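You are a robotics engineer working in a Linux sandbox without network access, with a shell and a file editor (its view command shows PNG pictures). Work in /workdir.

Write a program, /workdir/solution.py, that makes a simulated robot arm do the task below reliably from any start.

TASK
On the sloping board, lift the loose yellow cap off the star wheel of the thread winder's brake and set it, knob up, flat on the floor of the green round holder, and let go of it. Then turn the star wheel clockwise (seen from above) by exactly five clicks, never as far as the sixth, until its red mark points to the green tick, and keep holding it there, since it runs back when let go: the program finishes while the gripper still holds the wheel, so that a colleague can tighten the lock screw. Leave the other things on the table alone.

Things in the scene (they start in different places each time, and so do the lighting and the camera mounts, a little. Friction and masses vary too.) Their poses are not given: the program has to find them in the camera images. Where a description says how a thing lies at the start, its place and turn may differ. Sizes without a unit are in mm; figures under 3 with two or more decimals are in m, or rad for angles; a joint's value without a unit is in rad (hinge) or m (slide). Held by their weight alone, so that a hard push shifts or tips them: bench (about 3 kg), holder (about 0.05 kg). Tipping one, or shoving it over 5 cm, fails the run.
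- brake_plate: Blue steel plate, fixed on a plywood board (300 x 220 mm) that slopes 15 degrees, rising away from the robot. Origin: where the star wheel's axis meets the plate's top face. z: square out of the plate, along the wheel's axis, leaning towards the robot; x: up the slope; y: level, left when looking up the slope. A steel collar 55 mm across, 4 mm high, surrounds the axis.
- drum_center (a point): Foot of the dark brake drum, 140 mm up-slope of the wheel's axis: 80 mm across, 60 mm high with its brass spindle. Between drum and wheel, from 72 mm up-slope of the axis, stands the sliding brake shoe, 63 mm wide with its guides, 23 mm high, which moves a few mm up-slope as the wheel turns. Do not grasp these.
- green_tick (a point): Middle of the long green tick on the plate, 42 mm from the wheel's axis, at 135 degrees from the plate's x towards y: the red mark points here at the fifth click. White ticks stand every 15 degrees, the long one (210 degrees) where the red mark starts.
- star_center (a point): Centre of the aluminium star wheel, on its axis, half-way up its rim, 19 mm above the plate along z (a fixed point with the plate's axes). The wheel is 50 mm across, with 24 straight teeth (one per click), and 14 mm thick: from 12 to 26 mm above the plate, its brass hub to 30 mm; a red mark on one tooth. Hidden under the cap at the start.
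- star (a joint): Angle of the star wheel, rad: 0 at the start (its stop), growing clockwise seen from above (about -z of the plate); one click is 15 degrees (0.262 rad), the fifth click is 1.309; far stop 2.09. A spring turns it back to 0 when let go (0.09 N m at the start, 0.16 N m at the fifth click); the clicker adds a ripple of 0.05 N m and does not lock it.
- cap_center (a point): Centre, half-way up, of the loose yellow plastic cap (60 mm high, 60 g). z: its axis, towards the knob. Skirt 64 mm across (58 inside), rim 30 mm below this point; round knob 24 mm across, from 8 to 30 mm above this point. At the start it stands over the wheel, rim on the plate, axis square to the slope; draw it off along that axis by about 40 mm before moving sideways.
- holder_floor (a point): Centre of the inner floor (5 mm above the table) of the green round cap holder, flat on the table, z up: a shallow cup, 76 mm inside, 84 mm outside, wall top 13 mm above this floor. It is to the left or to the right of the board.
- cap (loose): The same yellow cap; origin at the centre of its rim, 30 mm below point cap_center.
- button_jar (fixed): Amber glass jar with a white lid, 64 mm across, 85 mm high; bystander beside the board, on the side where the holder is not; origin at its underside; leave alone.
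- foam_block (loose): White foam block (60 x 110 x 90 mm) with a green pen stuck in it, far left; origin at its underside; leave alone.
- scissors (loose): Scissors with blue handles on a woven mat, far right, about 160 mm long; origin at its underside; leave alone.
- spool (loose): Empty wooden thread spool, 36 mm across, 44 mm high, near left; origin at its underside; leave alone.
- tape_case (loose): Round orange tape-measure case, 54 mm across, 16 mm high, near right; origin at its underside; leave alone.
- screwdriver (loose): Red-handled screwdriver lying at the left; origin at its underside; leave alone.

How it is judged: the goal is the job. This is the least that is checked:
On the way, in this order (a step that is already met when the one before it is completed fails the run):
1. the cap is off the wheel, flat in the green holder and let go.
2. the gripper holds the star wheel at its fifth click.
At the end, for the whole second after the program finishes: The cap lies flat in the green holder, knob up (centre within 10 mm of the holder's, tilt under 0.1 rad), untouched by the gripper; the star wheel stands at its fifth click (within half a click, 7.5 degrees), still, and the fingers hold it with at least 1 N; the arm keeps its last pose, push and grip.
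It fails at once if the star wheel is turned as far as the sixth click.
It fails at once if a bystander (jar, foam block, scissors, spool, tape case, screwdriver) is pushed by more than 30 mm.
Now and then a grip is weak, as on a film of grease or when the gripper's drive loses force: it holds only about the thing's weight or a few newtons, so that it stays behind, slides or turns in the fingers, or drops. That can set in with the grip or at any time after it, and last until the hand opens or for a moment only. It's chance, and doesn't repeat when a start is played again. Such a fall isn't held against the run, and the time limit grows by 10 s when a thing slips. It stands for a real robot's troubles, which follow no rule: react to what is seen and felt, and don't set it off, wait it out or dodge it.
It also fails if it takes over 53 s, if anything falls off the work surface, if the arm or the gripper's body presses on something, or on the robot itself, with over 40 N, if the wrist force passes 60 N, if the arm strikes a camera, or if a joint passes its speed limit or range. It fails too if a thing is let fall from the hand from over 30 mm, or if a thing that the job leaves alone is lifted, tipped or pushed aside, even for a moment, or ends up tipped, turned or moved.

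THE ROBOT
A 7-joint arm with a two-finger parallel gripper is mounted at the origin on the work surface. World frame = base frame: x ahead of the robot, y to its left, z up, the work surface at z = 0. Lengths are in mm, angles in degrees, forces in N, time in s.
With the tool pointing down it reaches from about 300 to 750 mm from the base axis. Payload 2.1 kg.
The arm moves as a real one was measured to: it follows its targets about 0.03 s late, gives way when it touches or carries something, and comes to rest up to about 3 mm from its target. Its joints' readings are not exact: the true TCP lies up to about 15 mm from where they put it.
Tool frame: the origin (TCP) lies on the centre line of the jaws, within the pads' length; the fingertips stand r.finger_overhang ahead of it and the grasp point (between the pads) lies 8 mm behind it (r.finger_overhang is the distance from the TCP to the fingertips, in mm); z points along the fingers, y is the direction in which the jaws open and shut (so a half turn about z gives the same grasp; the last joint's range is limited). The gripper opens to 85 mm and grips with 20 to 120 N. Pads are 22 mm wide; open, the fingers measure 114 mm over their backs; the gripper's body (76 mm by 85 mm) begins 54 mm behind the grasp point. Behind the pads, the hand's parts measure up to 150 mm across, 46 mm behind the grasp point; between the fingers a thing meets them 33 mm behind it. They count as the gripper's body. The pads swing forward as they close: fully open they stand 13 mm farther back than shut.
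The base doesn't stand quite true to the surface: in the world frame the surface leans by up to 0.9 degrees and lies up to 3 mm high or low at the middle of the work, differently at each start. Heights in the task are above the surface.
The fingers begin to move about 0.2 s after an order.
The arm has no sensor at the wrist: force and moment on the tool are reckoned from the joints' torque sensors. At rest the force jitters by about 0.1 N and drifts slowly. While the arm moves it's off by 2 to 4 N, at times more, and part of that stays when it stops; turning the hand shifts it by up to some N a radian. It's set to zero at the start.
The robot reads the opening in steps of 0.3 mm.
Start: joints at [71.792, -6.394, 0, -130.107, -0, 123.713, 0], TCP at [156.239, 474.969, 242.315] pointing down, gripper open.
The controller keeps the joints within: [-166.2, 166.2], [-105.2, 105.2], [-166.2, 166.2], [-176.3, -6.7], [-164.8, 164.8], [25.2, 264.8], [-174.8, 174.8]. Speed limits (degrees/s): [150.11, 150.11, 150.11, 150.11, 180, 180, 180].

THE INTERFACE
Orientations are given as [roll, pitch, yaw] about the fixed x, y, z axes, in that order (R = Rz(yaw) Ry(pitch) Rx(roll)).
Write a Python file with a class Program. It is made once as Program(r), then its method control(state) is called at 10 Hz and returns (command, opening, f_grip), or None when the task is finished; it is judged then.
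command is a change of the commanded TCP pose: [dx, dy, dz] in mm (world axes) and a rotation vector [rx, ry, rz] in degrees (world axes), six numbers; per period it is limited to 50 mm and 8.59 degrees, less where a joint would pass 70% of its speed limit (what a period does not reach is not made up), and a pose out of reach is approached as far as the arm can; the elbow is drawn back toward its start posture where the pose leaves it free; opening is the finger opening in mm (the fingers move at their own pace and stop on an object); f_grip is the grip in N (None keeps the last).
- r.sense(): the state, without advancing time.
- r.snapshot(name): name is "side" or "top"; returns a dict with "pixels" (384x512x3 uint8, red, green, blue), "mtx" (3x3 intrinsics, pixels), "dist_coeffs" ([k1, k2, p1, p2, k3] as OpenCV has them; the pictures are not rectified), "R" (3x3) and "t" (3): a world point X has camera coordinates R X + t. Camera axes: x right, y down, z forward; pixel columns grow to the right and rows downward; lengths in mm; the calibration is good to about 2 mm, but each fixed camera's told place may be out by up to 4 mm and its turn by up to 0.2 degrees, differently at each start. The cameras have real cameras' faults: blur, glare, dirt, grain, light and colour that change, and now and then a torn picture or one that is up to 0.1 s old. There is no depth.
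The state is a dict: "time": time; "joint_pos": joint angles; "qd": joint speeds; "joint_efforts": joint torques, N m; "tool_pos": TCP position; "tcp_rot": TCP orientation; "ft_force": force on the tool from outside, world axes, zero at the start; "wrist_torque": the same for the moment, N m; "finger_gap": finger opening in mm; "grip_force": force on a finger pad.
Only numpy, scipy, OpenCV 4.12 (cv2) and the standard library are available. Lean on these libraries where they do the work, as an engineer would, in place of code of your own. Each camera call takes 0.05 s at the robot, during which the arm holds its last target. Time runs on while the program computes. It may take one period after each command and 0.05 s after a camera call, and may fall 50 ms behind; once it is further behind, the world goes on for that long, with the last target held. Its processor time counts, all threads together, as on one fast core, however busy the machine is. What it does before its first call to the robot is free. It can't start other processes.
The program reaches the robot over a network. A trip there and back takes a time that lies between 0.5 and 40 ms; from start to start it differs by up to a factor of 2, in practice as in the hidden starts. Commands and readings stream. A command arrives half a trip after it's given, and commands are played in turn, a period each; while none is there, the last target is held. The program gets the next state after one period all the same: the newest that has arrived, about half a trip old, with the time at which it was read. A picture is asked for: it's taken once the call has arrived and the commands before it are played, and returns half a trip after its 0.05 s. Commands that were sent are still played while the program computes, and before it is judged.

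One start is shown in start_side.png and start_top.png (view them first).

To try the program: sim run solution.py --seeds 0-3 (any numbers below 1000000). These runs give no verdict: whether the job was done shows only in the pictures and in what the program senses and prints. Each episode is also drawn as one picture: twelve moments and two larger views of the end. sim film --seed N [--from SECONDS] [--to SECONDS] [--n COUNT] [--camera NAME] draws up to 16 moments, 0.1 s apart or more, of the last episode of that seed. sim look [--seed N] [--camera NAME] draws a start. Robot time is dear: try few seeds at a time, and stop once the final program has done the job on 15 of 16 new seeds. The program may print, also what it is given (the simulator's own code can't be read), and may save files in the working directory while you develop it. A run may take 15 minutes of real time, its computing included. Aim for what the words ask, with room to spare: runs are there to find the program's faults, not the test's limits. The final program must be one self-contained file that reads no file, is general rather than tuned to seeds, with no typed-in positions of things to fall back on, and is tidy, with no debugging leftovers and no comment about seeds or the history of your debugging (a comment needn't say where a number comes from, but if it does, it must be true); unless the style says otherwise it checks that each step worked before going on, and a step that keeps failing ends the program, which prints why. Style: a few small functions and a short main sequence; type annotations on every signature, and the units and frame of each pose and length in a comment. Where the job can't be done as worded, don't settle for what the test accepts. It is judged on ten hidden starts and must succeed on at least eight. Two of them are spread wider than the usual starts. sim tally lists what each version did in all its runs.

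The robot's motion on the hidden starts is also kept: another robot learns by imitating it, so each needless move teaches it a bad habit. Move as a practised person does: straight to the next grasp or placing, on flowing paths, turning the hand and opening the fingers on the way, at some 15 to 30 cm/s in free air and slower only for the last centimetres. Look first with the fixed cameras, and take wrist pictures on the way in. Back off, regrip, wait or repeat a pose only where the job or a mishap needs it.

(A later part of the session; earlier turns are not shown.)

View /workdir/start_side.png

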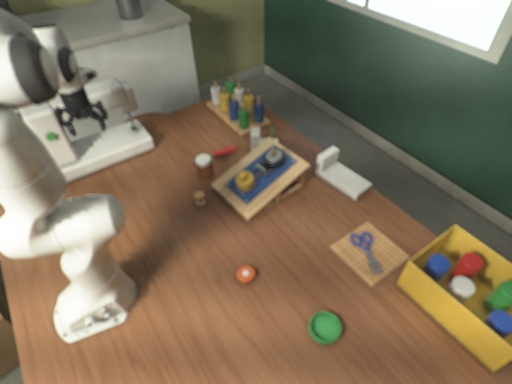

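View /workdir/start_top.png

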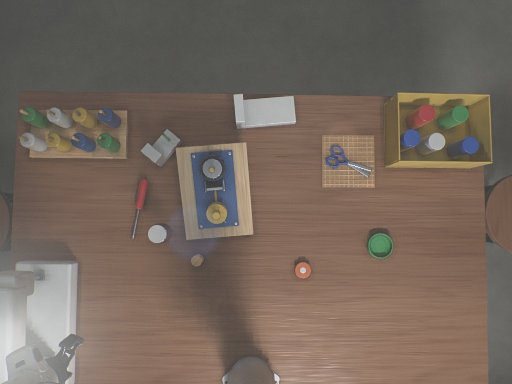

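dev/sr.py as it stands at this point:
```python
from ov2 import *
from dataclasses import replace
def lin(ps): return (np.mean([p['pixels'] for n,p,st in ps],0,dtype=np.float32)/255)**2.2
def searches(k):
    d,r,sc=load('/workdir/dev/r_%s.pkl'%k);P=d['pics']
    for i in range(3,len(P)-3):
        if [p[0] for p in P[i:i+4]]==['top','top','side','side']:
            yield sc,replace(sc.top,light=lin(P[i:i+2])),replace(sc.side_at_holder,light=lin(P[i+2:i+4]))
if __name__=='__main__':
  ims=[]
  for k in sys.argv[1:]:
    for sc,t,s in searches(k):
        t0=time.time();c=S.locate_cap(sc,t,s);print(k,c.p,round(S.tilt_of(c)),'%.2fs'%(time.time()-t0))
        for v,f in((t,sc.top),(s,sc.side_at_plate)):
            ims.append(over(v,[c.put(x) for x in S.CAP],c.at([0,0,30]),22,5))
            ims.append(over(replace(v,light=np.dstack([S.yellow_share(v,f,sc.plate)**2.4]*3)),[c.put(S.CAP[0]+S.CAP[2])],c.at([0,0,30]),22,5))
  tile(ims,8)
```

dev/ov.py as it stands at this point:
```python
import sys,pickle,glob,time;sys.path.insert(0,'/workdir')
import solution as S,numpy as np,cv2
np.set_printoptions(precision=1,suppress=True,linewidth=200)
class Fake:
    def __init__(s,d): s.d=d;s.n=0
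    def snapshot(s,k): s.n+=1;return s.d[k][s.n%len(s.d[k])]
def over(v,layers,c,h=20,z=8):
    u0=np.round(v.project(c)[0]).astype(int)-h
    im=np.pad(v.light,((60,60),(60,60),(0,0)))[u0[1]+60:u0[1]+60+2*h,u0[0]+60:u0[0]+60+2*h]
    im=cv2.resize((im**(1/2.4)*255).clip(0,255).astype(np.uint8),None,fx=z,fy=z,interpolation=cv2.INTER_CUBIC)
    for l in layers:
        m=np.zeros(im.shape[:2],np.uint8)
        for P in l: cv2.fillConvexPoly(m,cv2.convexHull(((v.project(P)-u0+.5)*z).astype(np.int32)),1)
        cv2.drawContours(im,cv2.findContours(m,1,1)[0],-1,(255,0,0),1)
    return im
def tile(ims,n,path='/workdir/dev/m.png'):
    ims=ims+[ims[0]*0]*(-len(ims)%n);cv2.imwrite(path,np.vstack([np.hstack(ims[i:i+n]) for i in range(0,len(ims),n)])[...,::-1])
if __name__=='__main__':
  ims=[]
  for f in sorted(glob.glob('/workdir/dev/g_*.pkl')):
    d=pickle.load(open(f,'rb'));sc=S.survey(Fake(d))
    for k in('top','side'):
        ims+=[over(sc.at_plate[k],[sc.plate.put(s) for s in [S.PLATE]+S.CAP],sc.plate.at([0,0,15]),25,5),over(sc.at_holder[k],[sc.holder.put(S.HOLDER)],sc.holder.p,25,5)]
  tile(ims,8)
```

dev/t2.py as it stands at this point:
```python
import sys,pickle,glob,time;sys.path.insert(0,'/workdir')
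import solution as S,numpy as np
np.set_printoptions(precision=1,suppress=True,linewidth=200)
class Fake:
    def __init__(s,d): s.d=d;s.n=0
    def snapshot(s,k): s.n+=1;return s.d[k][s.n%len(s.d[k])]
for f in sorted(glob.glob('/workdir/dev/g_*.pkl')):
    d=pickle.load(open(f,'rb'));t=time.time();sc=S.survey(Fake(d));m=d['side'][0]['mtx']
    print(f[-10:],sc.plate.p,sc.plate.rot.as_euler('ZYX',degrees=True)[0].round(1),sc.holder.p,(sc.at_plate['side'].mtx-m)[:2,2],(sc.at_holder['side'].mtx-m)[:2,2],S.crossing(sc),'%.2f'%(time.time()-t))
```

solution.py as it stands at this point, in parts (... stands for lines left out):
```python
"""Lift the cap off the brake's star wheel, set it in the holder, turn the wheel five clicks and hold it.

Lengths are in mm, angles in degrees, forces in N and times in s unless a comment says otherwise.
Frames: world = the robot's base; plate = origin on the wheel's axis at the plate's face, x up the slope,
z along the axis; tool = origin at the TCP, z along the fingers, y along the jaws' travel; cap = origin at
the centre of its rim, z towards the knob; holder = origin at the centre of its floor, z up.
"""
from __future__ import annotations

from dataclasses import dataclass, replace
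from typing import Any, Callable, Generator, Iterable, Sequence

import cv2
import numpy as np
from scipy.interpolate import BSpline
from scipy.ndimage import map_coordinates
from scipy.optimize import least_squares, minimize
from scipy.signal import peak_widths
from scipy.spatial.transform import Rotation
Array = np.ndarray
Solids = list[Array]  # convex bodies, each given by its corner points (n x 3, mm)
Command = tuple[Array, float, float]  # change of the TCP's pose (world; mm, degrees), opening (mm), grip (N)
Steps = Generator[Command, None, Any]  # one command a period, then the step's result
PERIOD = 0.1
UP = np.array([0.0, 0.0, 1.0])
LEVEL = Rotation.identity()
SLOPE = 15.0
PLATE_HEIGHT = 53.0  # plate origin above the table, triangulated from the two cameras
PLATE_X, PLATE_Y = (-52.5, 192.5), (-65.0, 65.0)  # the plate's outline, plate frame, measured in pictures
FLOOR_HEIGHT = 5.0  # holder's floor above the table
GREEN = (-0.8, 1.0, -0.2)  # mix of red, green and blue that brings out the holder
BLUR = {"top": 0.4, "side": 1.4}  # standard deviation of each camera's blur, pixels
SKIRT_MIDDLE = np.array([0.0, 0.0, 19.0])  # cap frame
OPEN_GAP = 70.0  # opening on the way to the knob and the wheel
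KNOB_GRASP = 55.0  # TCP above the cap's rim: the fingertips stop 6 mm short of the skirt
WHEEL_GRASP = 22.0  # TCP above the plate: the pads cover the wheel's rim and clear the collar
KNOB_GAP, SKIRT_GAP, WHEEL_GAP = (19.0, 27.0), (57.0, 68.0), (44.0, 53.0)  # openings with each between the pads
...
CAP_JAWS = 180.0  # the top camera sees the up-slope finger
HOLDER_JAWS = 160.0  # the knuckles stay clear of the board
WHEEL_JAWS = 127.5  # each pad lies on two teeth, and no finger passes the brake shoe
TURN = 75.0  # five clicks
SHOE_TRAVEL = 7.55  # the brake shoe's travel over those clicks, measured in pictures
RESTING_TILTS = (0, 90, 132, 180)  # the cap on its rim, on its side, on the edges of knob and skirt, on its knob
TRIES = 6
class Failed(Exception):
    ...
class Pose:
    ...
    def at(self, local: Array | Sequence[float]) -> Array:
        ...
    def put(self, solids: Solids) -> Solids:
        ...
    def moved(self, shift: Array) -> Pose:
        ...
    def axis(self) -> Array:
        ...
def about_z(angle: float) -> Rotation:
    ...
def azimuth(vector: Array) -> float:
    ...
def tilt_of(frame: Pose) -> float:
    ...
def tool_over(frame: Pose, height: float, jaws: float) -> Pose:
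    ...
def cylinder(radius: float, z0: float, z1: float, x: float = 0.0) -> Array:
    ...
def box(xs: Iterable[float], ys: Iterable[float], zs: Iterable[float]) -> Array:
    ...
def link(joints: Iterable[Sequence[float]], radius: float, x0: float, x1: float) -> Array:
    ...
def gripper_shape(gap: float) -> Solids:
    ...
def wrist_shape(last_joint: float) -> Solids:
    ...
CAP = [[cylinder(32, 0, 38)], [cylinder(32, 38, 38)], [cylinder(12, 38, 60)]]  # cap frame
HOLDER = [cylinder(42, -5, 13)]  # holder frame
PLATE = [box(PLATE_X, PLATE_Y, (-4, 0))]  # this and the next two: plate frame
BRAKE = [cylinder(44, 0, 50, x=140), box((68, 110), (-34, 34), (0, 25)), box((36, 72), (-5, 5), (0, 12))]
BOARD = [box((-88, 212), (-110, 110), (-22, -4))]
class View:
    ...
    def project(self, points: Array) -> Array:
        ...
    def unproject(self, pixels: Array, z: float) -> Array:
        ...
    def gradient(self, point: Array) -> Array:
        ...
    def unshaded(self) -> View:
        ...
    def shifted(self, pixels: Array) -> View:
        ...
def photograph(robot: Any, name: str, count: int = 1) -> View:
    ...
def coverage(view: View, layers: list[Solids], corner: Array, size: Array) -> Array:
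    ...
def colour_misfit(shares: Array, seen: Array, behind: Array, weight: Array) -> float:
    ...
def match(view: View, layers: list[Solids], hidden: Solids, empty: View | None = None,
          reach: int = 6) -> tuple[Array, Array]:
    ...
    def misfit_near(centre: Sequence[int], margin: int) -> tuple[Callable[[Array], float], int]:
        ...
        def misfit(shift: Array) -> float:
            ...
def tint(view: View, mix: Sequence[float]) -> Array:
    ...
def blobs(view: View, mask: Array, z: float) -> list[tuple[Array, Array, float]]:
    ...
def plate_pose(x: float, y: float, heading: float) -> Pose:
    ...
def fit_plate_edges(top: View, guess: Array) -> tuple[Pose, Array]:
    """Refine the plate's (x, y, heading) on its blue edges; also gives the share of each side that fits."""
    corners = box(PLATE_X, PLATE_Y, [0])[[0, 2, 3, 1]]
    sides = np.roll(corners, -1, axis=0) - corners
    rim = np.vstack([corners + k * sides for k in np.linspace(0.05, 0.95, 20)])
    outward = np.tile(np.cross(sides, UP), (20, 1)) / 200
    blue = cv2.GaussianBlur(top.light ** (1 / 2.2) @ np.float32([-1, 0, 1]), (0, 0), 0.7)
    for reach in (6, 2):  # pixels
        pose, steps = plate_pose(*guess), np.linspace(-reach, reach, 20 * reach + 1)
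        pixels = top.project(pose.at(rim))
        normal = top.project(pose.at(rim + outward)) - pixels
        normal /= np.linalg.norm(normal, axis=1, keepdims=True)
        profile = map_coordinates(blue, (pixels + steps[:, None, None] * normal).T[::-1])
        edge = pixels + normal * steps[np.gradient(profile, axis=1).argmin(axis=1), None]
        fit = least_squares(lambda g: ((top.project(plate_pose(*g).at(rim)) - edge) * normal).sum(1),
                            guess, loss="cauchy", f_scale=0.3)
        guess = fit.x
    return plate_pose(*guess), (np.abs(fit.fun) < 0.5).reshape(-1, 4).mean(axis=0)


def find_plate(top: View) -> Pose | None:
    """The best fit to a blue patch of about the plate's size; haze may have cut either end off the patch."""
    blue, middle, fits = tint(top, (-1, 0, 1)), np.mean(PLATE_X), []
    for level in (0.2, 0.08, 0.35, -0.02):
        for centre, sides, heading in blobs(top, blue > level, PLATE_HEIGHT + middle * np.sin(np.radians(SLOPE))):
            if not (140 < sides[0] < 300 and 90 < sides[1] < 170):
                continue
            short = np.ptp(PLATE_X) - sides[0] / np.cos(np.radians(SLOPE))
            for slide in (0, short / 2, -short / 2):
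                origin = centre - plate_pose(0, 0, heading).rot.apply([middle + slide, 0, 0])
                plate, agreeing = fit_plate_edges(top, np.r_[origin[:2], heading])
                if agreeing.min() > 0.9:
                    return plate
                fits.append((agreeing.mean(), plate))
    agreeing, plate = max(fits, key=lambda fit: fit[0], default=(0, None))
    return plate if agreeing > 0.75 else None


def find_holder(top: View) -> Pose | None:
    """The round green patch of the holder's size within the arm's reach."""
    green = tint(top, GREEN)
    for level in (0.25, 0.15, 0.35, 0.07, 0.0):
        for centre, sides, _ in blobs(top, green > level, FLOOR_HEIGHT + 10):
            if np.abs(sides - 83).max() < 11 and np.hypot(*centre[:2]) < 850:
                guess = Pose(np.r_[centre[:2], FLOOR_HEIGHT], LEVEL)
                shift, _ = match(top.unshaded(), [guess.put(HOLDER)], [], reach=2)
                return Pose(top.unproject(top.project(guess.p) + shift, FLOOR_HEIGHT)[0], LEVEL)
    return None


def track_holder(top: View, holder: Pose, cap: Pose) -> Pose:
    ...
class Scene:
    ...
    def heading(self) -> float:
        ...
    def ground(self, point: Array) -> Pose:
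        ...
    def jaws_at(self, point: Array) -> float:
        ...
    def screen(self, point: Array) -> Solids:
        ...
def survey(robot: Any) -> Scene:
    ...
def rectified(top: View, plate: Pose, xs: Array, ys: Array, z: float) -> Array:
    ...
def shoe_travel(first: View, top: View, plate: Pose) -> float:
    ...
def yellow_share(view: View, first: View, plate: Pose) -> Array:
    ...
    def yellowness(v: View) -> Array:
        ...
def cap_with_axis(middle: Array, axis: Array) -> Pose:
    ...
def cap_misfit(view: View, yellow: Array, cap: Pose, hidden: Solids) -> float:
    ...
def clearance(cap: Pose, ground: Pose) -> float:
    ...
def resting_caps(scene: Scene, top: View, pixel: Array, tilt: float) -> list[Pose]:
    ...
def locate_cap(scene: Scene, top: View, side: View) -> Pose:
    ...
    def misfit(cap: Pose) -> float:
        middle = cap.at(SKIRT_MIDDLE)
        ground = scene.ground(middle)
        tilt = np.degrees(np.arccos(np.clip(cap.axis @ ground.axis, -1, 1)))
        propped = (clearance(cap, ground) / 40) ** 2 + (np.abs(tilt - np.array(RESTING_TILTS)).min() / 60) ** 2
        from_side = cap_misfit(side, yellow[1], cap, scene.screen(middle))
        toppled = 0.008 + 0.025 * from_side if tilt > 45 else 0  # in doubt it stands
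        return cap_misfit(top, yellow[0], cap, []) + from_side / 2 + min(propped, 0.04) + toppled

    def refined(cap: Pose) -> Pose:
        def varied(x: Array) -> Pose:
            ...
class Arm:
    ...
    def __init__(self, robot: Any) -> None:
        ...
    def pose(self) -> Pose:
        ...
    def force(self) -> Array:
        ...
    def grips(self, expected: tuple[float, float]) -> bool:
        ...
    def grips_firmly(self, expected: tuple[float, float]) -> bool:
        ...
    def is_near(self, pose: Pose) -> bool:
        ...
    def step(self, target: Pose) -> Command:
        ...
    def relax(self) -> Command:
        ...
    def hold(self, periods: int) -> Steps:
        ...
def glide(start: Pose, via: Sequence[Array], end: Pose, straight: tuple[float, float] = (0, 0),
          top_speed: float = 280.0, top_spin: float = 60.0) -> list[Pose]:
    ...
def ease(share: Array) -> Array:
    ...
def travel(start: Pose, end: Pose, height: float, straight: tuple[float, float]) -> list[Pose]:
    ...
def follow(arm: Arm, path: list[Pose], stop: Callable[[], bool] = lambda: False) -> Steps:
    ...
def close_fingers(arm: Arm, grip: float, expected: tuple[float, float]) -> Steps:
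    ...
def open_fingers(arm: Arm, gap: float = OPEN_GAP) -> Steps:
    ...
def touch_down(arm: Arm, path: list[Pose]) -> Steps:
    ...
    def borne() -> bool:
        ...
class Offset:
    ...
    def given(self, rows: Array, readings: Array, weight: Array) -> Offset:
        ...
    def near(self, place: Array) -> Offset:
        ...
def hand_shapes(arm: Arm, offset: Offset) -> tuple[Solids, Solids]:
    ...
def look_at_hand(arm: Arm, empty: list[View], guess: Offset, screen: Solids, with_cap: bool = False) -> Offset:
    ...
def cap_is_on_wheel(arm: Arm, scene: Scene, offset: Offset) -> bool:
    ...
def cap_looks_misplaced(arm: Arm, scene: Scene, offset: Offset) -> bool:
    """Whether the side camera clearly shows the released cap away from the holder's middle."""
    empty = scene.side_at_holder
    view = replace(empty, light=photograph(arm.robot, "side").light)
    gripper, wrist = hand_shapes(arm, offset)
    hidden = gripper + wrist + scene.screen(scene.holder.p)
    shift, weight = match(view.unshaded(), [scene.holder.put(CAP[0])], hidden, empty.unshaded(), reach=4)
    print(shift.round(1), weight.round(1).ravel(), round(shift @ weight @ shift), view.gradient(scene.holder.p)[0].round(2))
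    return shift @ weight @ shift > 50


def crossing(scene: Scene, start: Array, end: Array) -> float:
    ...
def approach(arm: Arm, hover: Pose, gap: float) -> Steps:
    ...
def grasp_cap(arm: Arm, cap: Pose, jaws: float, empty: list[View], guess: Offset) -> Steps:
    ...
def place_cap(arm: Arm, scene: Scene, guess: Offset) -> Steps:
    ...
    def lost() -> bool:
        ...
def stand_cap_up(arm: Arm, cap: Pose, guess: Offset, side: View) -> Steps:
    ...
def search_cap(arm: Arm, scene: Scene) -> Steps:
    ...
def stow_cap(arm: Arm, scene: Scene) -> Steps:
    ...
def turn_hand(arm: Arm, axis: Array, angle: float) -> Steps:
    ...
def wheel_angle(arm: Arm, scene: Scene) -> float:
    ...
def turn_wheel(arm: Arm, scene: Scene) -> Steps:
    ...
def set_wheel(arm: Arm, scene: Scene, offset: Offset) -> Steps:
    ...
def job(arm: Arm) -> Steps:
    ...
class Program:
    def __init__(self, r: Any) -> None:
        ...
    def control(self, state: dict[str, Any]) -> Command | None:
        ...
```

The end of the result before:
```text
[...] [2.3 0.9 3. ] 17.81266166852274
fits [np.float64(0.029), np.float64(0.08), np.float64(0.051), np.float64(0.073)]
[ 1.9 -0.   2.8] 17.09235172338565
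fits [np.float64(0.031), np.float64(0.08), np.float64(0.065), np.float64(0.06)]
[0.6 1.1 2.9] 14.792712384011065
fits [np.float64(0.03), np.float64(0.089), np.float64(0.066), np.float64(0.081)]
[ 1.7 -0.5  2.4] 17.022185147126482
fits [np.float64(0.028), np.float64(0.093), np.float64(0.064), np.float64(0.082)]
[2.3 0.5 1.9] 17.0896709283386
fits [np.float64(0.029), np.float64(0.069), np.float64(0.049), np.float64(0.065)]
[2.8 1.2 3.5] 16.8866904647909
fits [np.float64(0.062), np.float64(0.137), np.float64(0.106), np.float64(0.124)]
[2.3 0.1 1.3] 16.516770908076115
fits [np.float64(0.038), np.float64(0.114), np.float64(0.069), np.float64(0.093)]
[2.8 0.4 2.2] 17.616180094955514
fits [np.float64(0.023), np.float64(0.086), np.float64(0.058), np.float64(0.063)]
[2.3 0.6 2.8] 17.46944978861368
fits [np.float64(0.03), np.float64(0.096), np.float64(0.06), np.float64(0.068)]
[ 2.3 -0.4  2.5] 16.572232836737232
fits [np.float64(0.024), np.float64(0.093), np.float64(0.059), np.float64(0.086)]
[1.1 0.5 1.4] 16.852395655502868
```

```bash
cd /workdir && python3 - <<'E'
import re
s=open('solution.py').read()
s=s.replace("0.025 * from_side","0.035 * from_side")
s=re.sub(r'    print\("fits".*\n','',s)
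s=re.sub(r'    print\(shift\.round.*\n','',s)
s=s.replace("return shift @ weight @ shift > 50","return bool(shift @ weight @ shift > 15)")
open('solution.py','w').write(s)
E
grep -n print solution.py; awk 'length>120' solution.py; python3 -c "import solution"; python3 -m pyflakes solution.py 2>&1|head -3
cd dev; python3 sr.py 12301 12326 8177 23719 28691; cd ..; sim run solution.py --seeds 205
```

```text
779:        print("The cap is not known to be in the holder; looking for it")
836:        print("The wheel slipped; taking it anew")
846:    print(f"Done: the cap is in the holder and the wheel is held at {angle:.1f} degrees")
859:            print(f"Stopped: {reason}")
12301 [ 521.4 -295.1    0.6] 1 0.57s
12326 [357.  284.5  32.1] 89 0.66s
12326 [361.6 289.1   0.9] 1 0.61s
8177 [294.6 174.6  48.8] 132 0.63s
8177 [283.4 181.   60.4] 179 0.65s
8177 [297.7 174.1  48.8] 132 0.73s
8177 [299.8 171.2  32.4] 91 0.73s
8177 [306.8 175.2   3.1] 3 0.71s
23719 [330.8 263.2   1.4] 2 0.67s
28691 [617.7 295.5   3.1] 5 0.66s
seed 205: ran (15.47 s, 0.17 s of it while the program computed)
  peaks (forces smoothed over 0.04 s; joint_speed as a share of its limit): {'wrist_N': 10.83, 'joint_speed': 0.41}
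  printed:
    Done: the cap is in the holder and the wheel is held at 74.4 degrees
seed 205 drawn, picture: /workdir/pics/film_80_205.png
1 run
```

```bash
cd /workdir && md5sum solution.py && sim run solution.py --seeds 300-307
```

View /workdir/pics/film_80_205.png

```text
9154ddfd02c80e00f7f8f8a7ef097dbf  solution.py
seed 300: ran (16.38 s, 0.21 s of it while the program computed)
  peaks (forces smoothed over 0.04 s; joint_speed as a share of its limit): {'wrist_N': 9.2, 'joint_speed': 0.34}
  printed:
    Done: the cap is in the holder and the wheel is held at 74.1 degrees
seed 301: ran (15.62 s, 0.16 s of it while the program computed)
  peaks (forces smoothed over 0.04 s; joint_speed as a share of its limit): {'wrist_N': 8.51, 'joint_speed': 0.4}
  printed:
    Done: the cap is in the holder and the wheel is held at 71.2 degrees
seed 302: ran (16.22 s, 0.16 s of it while the program computed)
  peaks (forces smoothed over 0.04 s; joint_speed as a share of its limit): {'wrist_N': 11.27, 'joint_speed': 0.52}
  printed:
    Done: the cap is in the holder and the wheel is held at 72.7 degrees
seed 303: ran (14.49 s, 0.18 s of it while the program computed)
  peaks (forces smoothed over 0.04 s; joint_speed as a share of its limit): {'wrist_N': 10.71, 'joint_speed': 0.36}
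  printed:
    Done: the cap is in the holder and the wheel is held at 74.3 degrees
seed 304: ran (14.06 s, 0.15 s of it while the program computed)
  peaks (forces smoothed over 0.04 s; joint_speed as a share of its limit): {'wrist_N': 10.81, 'joint_speed': 0.31}
  printed:
    Done: the cap is in the holder and the wheel is held at 73.2 degrees
seed 305: ran (15.42 s, 0.15 s of it while the program computed)
  peaks (forces smoothed over 0.04 s; joint_speed as a share of its limit): {'wrist_N': 8.19, 'joint_speed': 0.37}
  printed:
    Done: the cap is in the holder and the wheel is held at 72.7 degrees
seed 306: ran (1.82 s)
  peaks (forces smoothed over 0.04 s; joint_speed as a share of its limit): {'wrist_N': 0.03, 'joint_speed': 0.0}
  printed:
    Stopped: the blue plate was not found
seed 307: ran (14.45 s, 0.14 s of it while the program computed)
  peaks (forces smoothed over 0.04 s; joint_speed as a share of its limit): {'wrist_N': 9.11, 'joint_speed': 0.35}
  printed:
    Done: the cap is in the holder and the wheel is held at 72.3 degrees
seed 300 drawn, picture: /workdir/pics/film_88_300.png
seed 301 drawn, picture: /workdir/pics/film_88_301.png
seed 302 drawn, picture: /workdir/pics/film_88_302.png
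seed 303 drawn, picture: /workdir/pics/film_88_303.png
seed 304 drawn, picture: /workdir/pics/film_88_304.png
seed 305 drawn, picture: /workdir/pics/film_88_305.png
seed 307 drawn, picture: /workdir/pics/film_88_307.png
8 run
```

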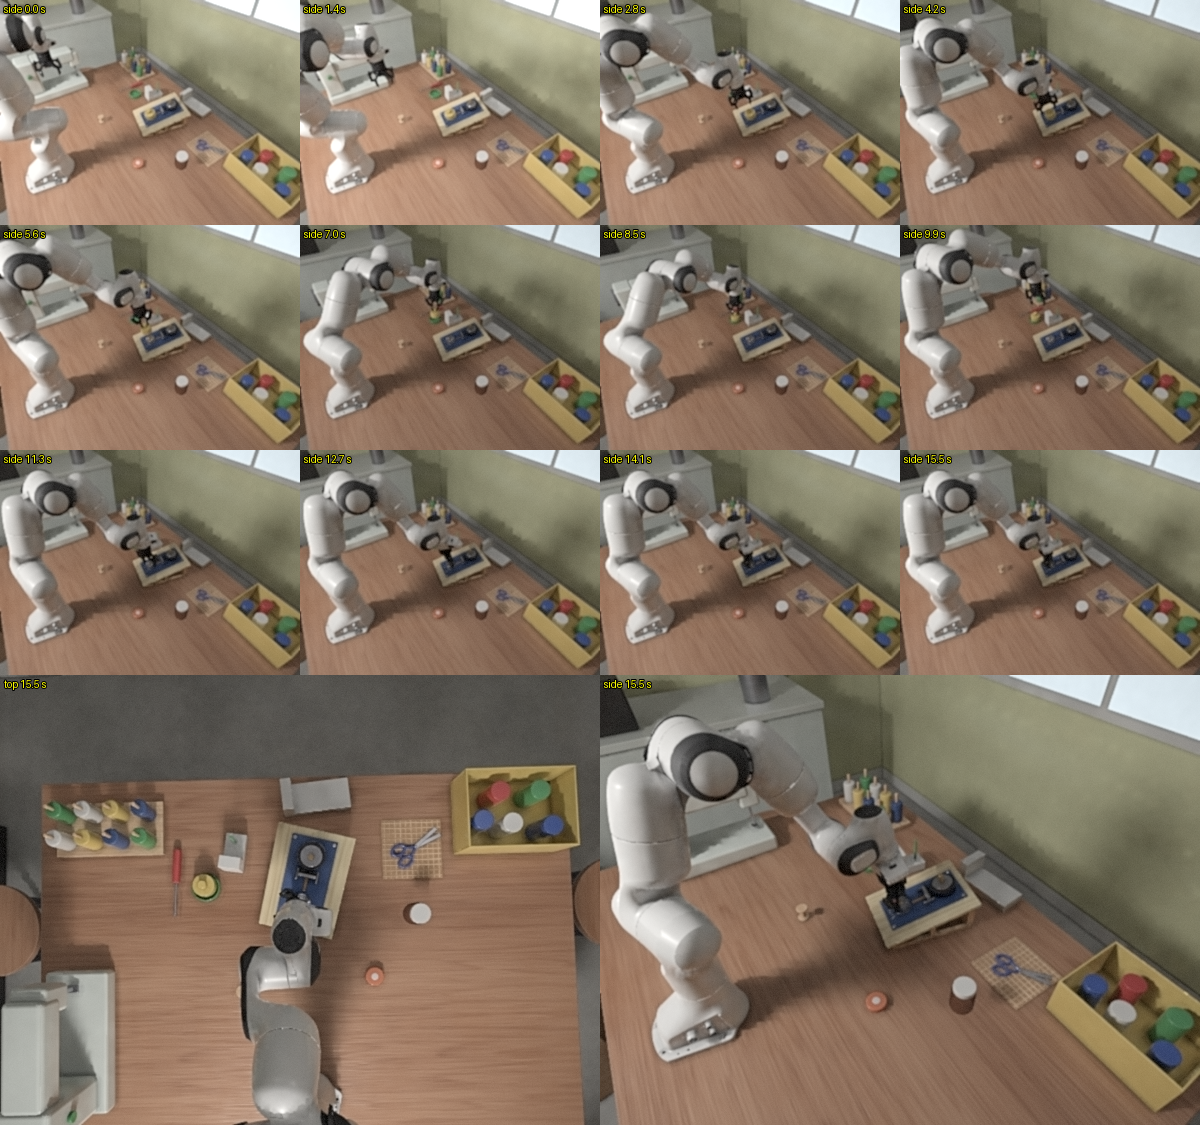

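```bash
cd /workdir && cat dev/grab2.py dev/t3.py; ls -t dev/s_* | head -1; sim run dev/grab2.py --seeds 306; ls -t dev/s_* | head -1; sim look --seed 306 --camera top
```

```text
import pickle
class Program:
    def __init__(s,r):
        d={'top':[r.snapshot('top') for _ in range(2)],'side':[r.snapshot('side')]}
        pickle.dump(d,open('/workdir/dev/s_%d.pkl'%int(abs(d['top'][0]['t'][0])*1000),'wb'))
    def control(s,st): return None
from ov import *
ims=[]
for f in sorted(glob.glob('s_*.pkl')):
    d=pickle.load(open(f,'rb'));m=d['side'][0]['mtx']
    try: sc=S.survey(Fake(d))
    except S.Failed as e: print(f,e);cv2.imwrite('fail_%s.png'%f,d['top'][0]['pixels'][...,::-1]);continue
    print(f.ljust(12),sc.plate.p,round(sc.heading),sc.holder.p,sc.plate.rot.inv().apply(sc.holder.p-sc.plate.p),(sc.side_at_plate.mtx-m)[:2,2],(sc.side_at_holder.mtx-sc.side_at_plate.mtx)[:2,2],S.fit_plate_edges(sc.top,np.r_[sc.plate.p[:2],sc.heading])[1])
    for a,b in((sc.top,sc.top),(sc.side_at_plate,sc.side_at_holder)):
        ims+=[over(a,[sc.plate.put(s) for s in [S.PLATE]+S.CAP],sc.plate.at([0,0,15]),21,4),over(b,[sc.holder.put(S.HOLDER)],sc.holder.p,21,4)]
tile(ims,12)
dev/s_14571.pkl
seed 306: ran (1.47 s)
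  peaks (forces smoothed over 0.04 s; joint_speed as a share of its limit): {'wrist_N': 0.03, 'joint_speed': 0.0}
1 run
dev/s_26180.pkl
picture: /workdir/pics/look_3.png
```

```bash
cd /workdir/dev && cat > f.py <<'E'
from ov import *
d=pickle.load(open(sys.argv[1],'rb'));top=S.photograph(Fake(d),'top',2)
blue=S.tint(top,(-1,0,1))
ims=[d['top'][0]['pixels']]
for lv in (0.2,0.08,0.35,-0.02,-0.1):
    print(lv,[(c.round(),s.round(),round(h)) for c,s,h in S.blobs(top,blue>lv,70) if s[0]>90])
    ims.append(np.dstack([(blue>lv).astype(np.uint8)*255]*3))
cv2.imwrite('m.png',np.vstack([np.hstack(ims[:3]),np.hstack(ims[3:])])[...,::-1])
cv2.imwrite('m2.png',cv2.resize(d['top'][0]['pixels'][60:260,150:380,::-1],None,fx=4,fy=4))
E
python3 f.py s_26180.pkl
```

View /workdir/dev/m.png

View /workdir/dev/m2.png

```text
0.2 []
0.08 [(array([626.,  41.,  70.]), array([148.,  31.]), -5), (array([635., 136.,  70.]), array([142.,  31.]), -4)]
0.35 []
-0.02 [(array([588.,  48.,  70.]), array([228.,  53.]), 2), (array([596., 126.,  70.]), array([218.,  50.]), -2)]
-0.1 [(array([589.,  88.,  70.]), array([236., 123.]), -1), (array([ 766., -685.,   70.]), array([94., 57.]), 89)]
```

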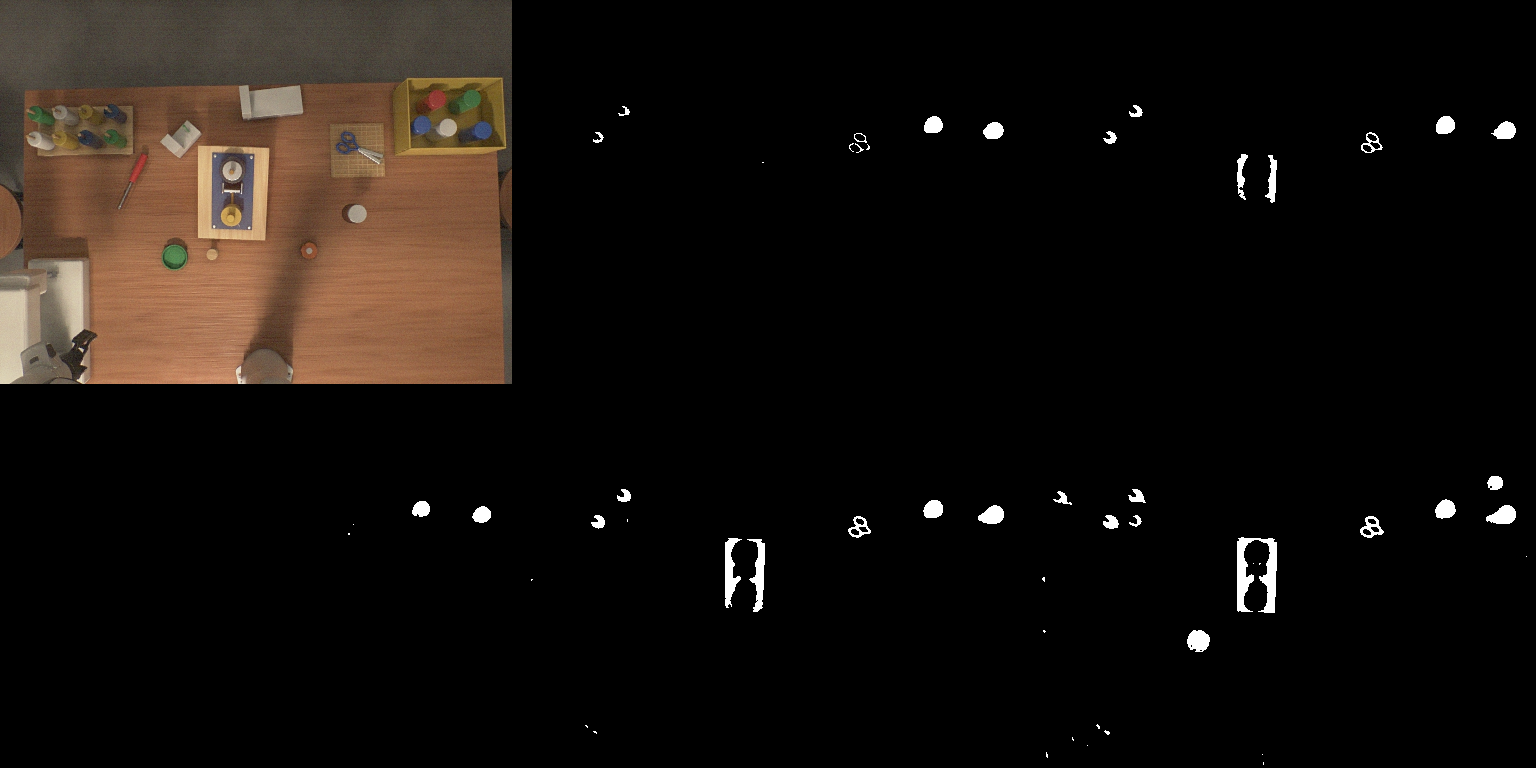

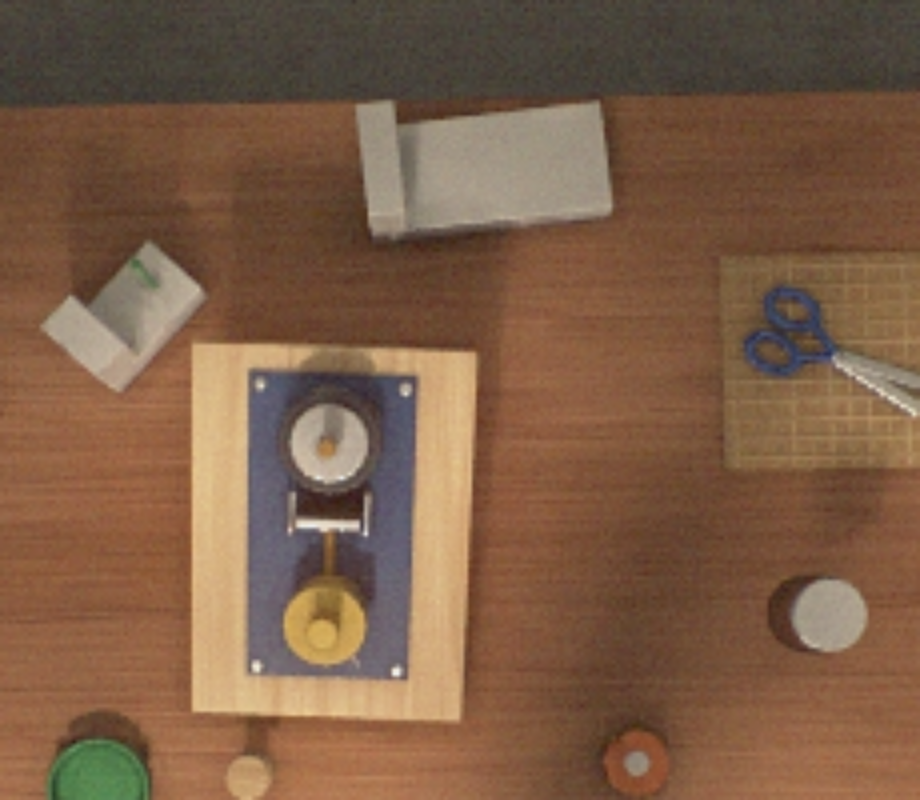

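```bash
cd /workdir && sed -i 's/for level in (0.2, 0.08, 0.35, -0.02):/for level in (0.2, 0.08, 0.35, -0.02, -0.1, -0.2, -0.3, 0.5):/; s/for level in (0.25, 0.15, 0.35, 0.07, 0.0):/for level in (0.25, 0.15, 0.35, 0.07, 0.0, -0.08, -0.16, 0.5):/' solution.py && cd dev && cat > cast.py <<'E'
from ov import *
from dataclasses import replace
import time
casts={'warm':([1.25,1,.75],0),'cool':([.75,1,1.3],0),'green':([.9,1.15,.9],0),'mag':([1.1,.87,1.1],0),'haze':([.8,.8,.8],[.1,.09,.07]),'bright':([1.8]*3,0),'dark':([.35]*3,0)}
bad=0;tm=0;n=0
for f in sorted(glob.glob('s_*.pkl')+glob.glob('g_*.pkl')):
    d=pickle.load(open(f,'rb'));top=S.photograph(Fake(d),'top',2);p0,h0=S.find_plate(top),S.find_holder(top)
    if p0 is None or h0 is None: print(f,'BASE FAIL');continue
    for k,(g,o) in casts.items():
        v=replace(top,light=np.clip(top.light*np.float32(g)+np.float32(o),0,1));t=time.process_time();p,h=S.find_plate(v),S.find_holder(v);tm=max(tm,time.process_time()-t);n+=1
        ep=99 if p is None else np.linalg.norm(p.p-p0.p);eh=99 if h is None else np.linalg.norm(h.p-h0.p)
        if ep>1.2 or eh>2: bad+=1;print(f,k,round(ep,1),round(eh,1))
print(bad,n,tm)
E
python3 cast.py; python3 t3.py | grep 26180
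```

```text
g_19479.pkl cool 99 0.3
g_19479.pkl bright 99 0.0
g_23719.pkl bright 99 1.3
s_12982.pkl bright 99 0.0
s_14524.pkl cool 99 0.3
s_14524.pkl bright 99 0.0
s_2164.pkl bright 99 0.0
7 315 1.1722059310000006
s_26180.pkl  [517.7  92.8  53. ] -3 [376.6 288.5   5. ] [-158.6  187.9   -7.2] [-0.3  0.2] [-0.  -0.9] [1. 1. 1. 1.]
```

```bash
cd /workdir/dev && cat > f2.py <<'E'
from ov import *
from dataclasses import replace
ims=[]
for f,g in (('g_19479.pkl',[.75,1,1.3]),('s_14524.pkl',[.75,1,1.3]),('s_12982.pkl',[1.8]*3),('s_2164.pkl',[1.8]*3)):
    d=pickle.load(open(f,'rb'));top=S.photograph(Fake(d),'top',2);p=S.find_plate(top)
    v=replace(top,light=np.clip(top.light*np.float32(g),0,1));blue=S.tint(v,(-1,0,1))
    print(f,S.fit_plate_edges(top,np.r_[p.p[:2],p.rot.as_euler('ZYX',True)[0]])[1],S.fit_plate_edges(v,np.r_[p.p[:2],p.rot.as_euler('ZYX',True)[0]])[1])
    for lv in (0.5,0.35,0.2,0.08,-0.02): print(' ',lv,[(c.round(),s.round(),round(h)) for c,s,h in S.blobs(v,blue>lv,70) if 400>s[0]>120])
    ims+=[(x.light**(1/2.2)*255).astype(np.uint8) for x in (top,v)]
cv2.imwrite('m.png',np.vstack([np.hstack(ims[:4]),np.hstack(ims[4:])])[...,::-1])
E
python3 f2.py
```

View /workdir/dev/m.png

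```text
g_19479.pkl [0.9 1.  0.9 0.3] [0.6 1.  0.8 0.2]
  0.5 [(array([641.,   4.,  70.]), array([236., 125.]), 1)]
  0.35 [(array([640.,   5.,  70.]), array([240., 129.]), 1)]
  0.2 [(array([192., 674.,  70.]), array([309., 210.]), 17), (array([640.,   4.,  70.]), array([247., 133.]), 1), (array([ 702., -287.,   70.]), array([125.,  69.]), -66), (array([870., -49.,  70.]), array([159.,  79.]), -85)]
  0.08 [(array([112., 203.,  70.]), array([299., 198.]), 89), (array([730., 240.,  70.]), array([124.,  72.]), -75), (array([635.,   4.,  70.]), array([297., 217.]), 2), (array([ 719., -292.,   70.]), array([146.,  73.]), -50), (array([764., 504.,  70.]), array([147.,  61.]), 86), (array([ 789., -552.,   70.]), array([142.,  58.]), 85), (array([850., 663.,  70.]), array([145.,  53.]), 88)]
  -0.02 [(array([ 53., -21.,  70.]), array([133.,  91.]), 88), (array([ 721., -289.,   70.]), array([153.,  72.]), -47), (array([635.,   4.,  70.]), array([297., 223.]), 1), (array([764., 501.,  70.]), array([153.,  67.]), 86), (array([ 787., -550.,   70.]), array([145.,  62.]), 85)]
s_14524.pkl [0.9 1.  0.8 0.8] [1.  0.1 0.  0.8]
  0.5 [(array([538.,  99.,  70.]), array([230.,  51.]), 9), (array([589.,  34.,  70.]), array([146.,  51.]), 9)]
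  0.35 [(array([542.,  65.,  70.]), array([234., 128.]), 8)]
  0.2 [(array([ 92., 759.,  70.]), array([180., 125.]), -65), (array([143., 618.,  70.]), array([152.,  59.]), 59), (array([541.,  64.,  70.]), array([241., 132.]), 8), (array([ 722., -313.,   70.]), array([142.,  71.]), 78), (array([758., 513.,  70.]), array([126.,  55.]), 89), (array([868., -35.,  70.]), array([193.,  98.]), 89), (array([1028., -669.,   70.]), array([352.,   4.]), -90)]
  0.08 [(array([537.,  64.,  70.]), array([287., 220.]), 8), (array([ 710., -314.,   70.]), array([149.,  74.]), 65), (array([758., 501.,  70.]), array([148.,  62.]), 89), (array([ 784., -552.,   70.]), array([145.,  67.]), 87)]
  -0.02 [(array([34., -7., 70.]), array([190., 117.]), 89), (array([538.,  64.,  70.]), array([294., 225.]), 8), (array([ 711., -314.,   70.]), array([153.,  76.]), 67), (array([758., 500.,  70.]), array([152.,  62.]), 89), (array([ 772., -610.,   70.]), array([262.,  76.]), 84), (array([1158.,  485.,   70.]), array([258., 102.]), 89), (array([1159.,  750.,   70.]), array([197., 113.]), 89)]
s_12982.pkl [1.  0.9 1.  0.9] [1.  0.8 0.1 0.1]
  0.5 []
  0.35 [(array([637., -42.,  70.]), array([214.,  26.]), 6)]
  0.2 [(array([625.,   5.,  70.]), array([234., 126.]), 7)]
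  0.08 [(array([625.,   5.,  70.]), array([238., 129.]), 7)]
  -0.02 [(array([155., 779.,  70.]), array([276.,  62.]), 0), (array([259., 612.,  70.]), array([230.,  89.]), 2), (array([609.,  21.,  70.]), array([272., 164.]), 6), (array([760., 521.,  70.]), array([125.,  54.]), 89)]
s_2164.pkl [1. 1. 1. 1.] [0.1 1.  1.  0.8]
  0.5 []
  0.35 []
  0.2 [(array([525., -51.,  70.]), array([228., 127.]), 20)]
  0.08 [(array([523., -50.,  70.]), array([233., 129.]), 19)]
  -0.02 [(array([147., 739.,  70.]), array([371., 160.]), 0), (array([186., 617.,  70.]), array([389., 149.]), 7), (array([510., -53.,  70.]), array([261., 204.]), 20), (array([ 701., -296.,   70.]), array([129.,  67.]), 90), (array([759., 513.,  70.]), array([129.,  57.]), 87), (array([868., -34.,  70.]), array([195.,  95.]), 88)]
```

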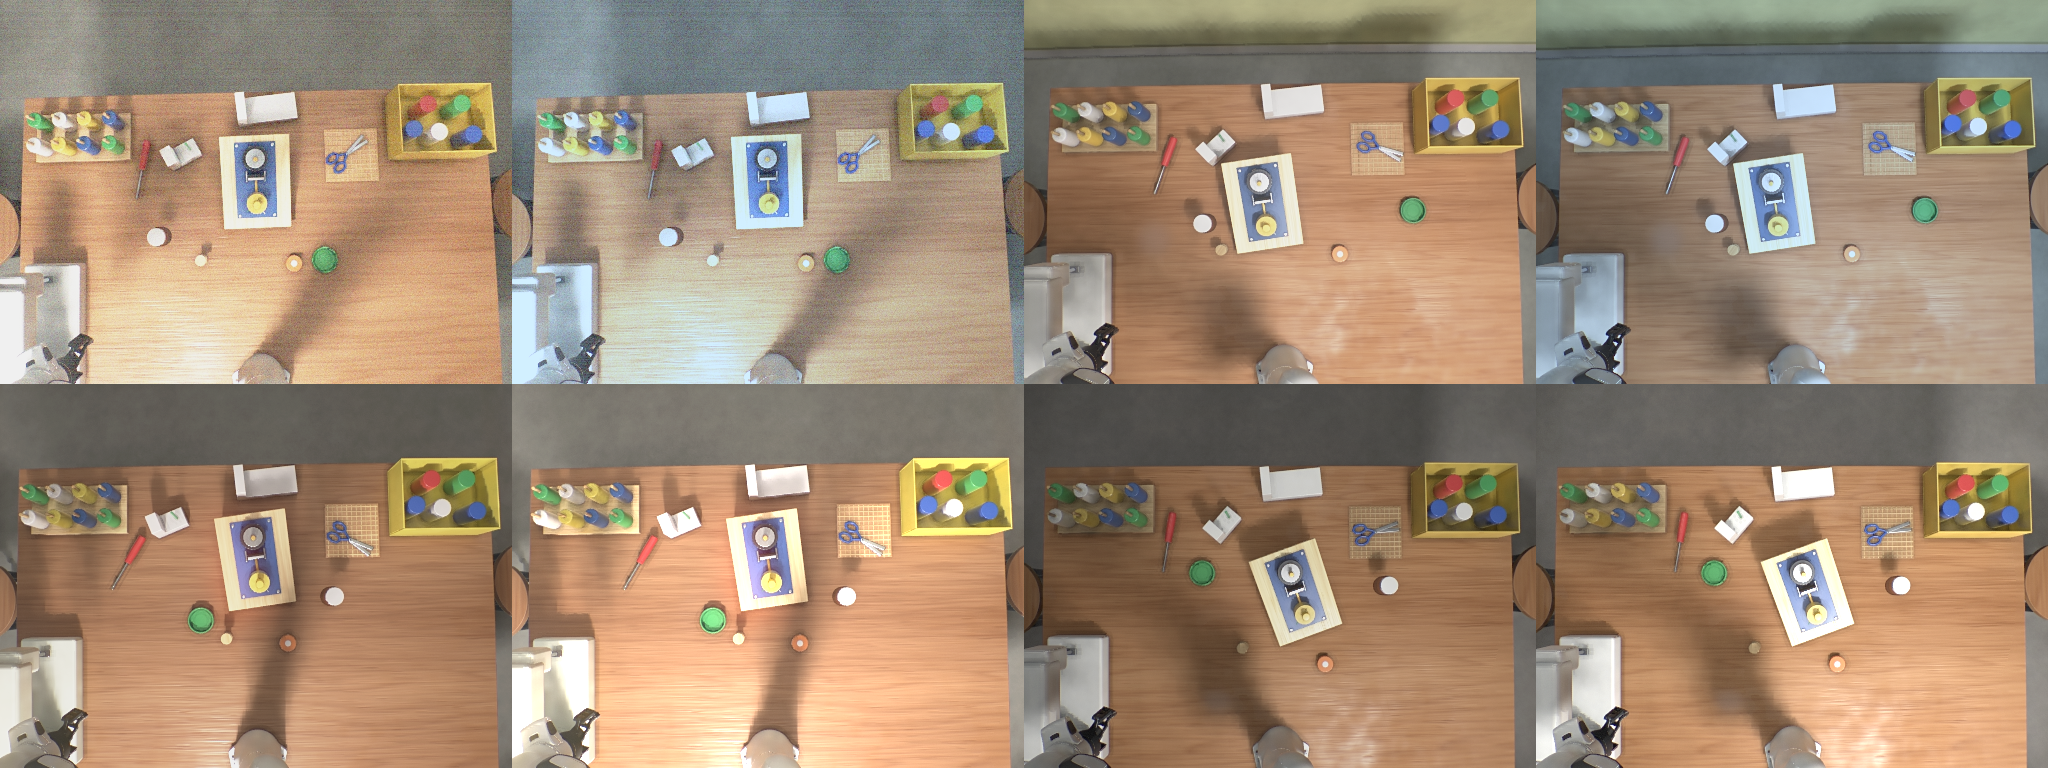

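```bash
cd /workdir/dev && cat > f3.py <<'E'
from ov import *
from dataclasses import replace
import inspect
src=inspect.getsource(S.fit_plate_edges)
casts={'none':([1]*3,0),'warm':([1.25,1,.75],0),'cool':([.75,1,1.3],0),'haze':([.8,.8,.8],[.1,.09,.07]),'bright':([1.8]*3,0)}
sc=[]
for f in sorted(glob.glob('s_*.pkl')+glob.glob('g_*.pkl')):
    d=pickle.load(open(f,'rb'));top=S.photograph(Fake(d),'top',2);sc.append((top,S.find_plate(top)))
for mix in ('[-1, 0, 1]','[-1, 0, .75]','[-1, 0, .5]','[-1, 0, .25]','[-1,0,0]'):
    ns=dict(vars(S));exec('from __future__ import annotations\n'+src.replace('[-1, 0, 1]',mix),ns)
    for k,(g,o) in casts.items():
        A=[];D=[]
        for top,p in sc:
            v=replace(top,light=np.clip(top.light*np.float32(g)+np.float32(o),0,1))
            q,a=ns['fit_plate_edges'](v,np.r_[p.p[:2]+[3,-2],p.rot.as_euler('ZYX',True)[0]+1]);A.append(a.mean());D.append(p.rot.inv().apply(q.p-p.p)[:2])
        print(mix,k,np.round(np.percentile(A,[0,5,50]),2),np.round(np.mean(D,0),2),np.round(np.abs(D).max(0),2))
E
python3 f3.py
```

```text
[-1, 0, 1] none [0.8 1.  1. ] [0. 0.] [0.1 0.1]
[-1, 0, 1] warm [0.7 0.9 1. ] [ 0.1 -0. ] [0.2 0.3]
[-1, 0, 1] cool [0.6 0.8 1. ] [-0.1  0.1] [0.5 0.9]
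[-1, 0, 1] haze [0.8 1.  1. ] [0.1 0. ] [0.3 0.2]
[-1, 0, 1] bright [0.5 0.5 1. ] [-0.  -0.1] [1.1 1.7]
[-1, 0, .75] none [0.8 1.  1. ] [ 0.1 -0. ] [0.2 0.2]
[-1, 0, .75] warm [0.8 1.  1. ] [ 0.1 -0. ] [0.3 0.3]
[-1, 0, .75] cool [0.8 1.  1. ] [ 0. -0.] [0.1 0.1]
[-1, 0, .75] haze [0.9 1.  1. ] [ 0.1 -0. ] [0.4 0.2]
[-1, 0, .75] bright [0.5 0.6 1. ] [ 0.  -0.1] [0.6 1.6]
[-1, 0, .5] none [0.9 1.  1. ] [ 0.1 -0. ] [0.4 0.4]
[-1, 0, .5] warm [0.8 1.  1. ] [ 0.1 -0. ] [0.3 0.5]
[-1, 0, .5] cool [0.9 1.  1. ] [ 0.1 -0. ] [0.3 0.2]
[-1, 0, .5] haze [0.9 1.  1. ] [ 0.2 -0. ] [0.6 0.3]
[-1, 0, .5] bright [0.5 0.7 1. ] [ 0.1 -0.1] [0.6 1.5]
[-1, 0, .25] none [0.9 1.  1. ] [ 0.2 -0. ] [0.5 0.6]
[-1, 0, .25] warm [0.9 0.9 1. ] [ 0.2 -0. ] [0.5 0.6]
[-1, 0, .25] cool [0.9 0.9 1. ] [ 0.1 -0. ] [0.5 0.5]
[-1, 0, .25] haze [0.9 0.9 1. ] [ 0.2 -0. ] [0.6 0.7]
[-1, 0, .25] bright [0.5 0.8 1. ] [ 0.1 -0. ] [0.6 1.4]
[-1,0,0] none [0.9 0.9 1. ] [ 0.2 -0.1] [0.6 1. ]
[-1,0,0] warm [0.9 0.9 1. ] [ 0.2 -0.1] [0.7 1. ]
[-1,0,0] cool [0.9 0.9 1. ] [ 0.2 -0.1] [0.6 1. ]
[-1,0,0] haze [0.8 0.9 1. ] [ 0.2 -0.1] [0.6 1.2]
[-1,0,0] bright [0.5 0.8 1. ] [ 0.2 -0.1] [0.5 1.4]
```

```bash
cd /workdir && python3 - <<'E'
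s=open('solution.py').read()
s=s.replace("top.light ** (1 / 2.2) @ np.float32([-1, 0, 1]), (0, 0), 0.7)","top.light ** (1 / 2.2) @ np.float32([-1, 0, 0.5]), (0, 0), 0.7)")
s=s.replace('''        fit = least_squares(lambda g: ((top.project(plate_pose(*g).at(rim)) - edge) * normal).sum(1),
                            guess, loss="cauchy", f_scale=0.3)
        guess = fit.x
''','''        fit = least_squares(lambda g: ((top.project(plate_pose(*g[:3]).at(rim)) - edge) * normal).sum(1) - g[3],
                            np.r_[guess, 0], loss="cauchy", f_scale=0.3)  # g[3]: pixels that glare eats off each edge
        guess = fit.x[:3]
''')
open('dev/sol_try.py','w').write(s)
E
cd dev; python3 - <<'E'
s=open('f3.py').read()
s=s.replace("src=inspect.getsource(S.fit_plate_edges)","import sol_try;src=inspect.getsource(sol_try.fit_plate_edges)").replace("for mix in ('[-1, 0, 1]','[-1, 0, .75]','[-1, 0, .5]','[-1, 0, .25]','[-1,0,0]')","for mix in ('',)")
exec(s)
E
```

```text
 none [1. 1. 1.] [ 0.1 -0. ] [0.7 0.3]
 warm [1. 1. 1.] [ 0.2 -0. ] [0.8 0.3]
 cool [1. 1. 1.] [ 0.1 -0. ] [0.7 0.2]
 haze [1. 1. 1.] [ 0.2 -0. ] [0.8 0.2]
 bright [0.8 1.  1. ] [ 0.2 -0. ] [1.2 0.3]
```

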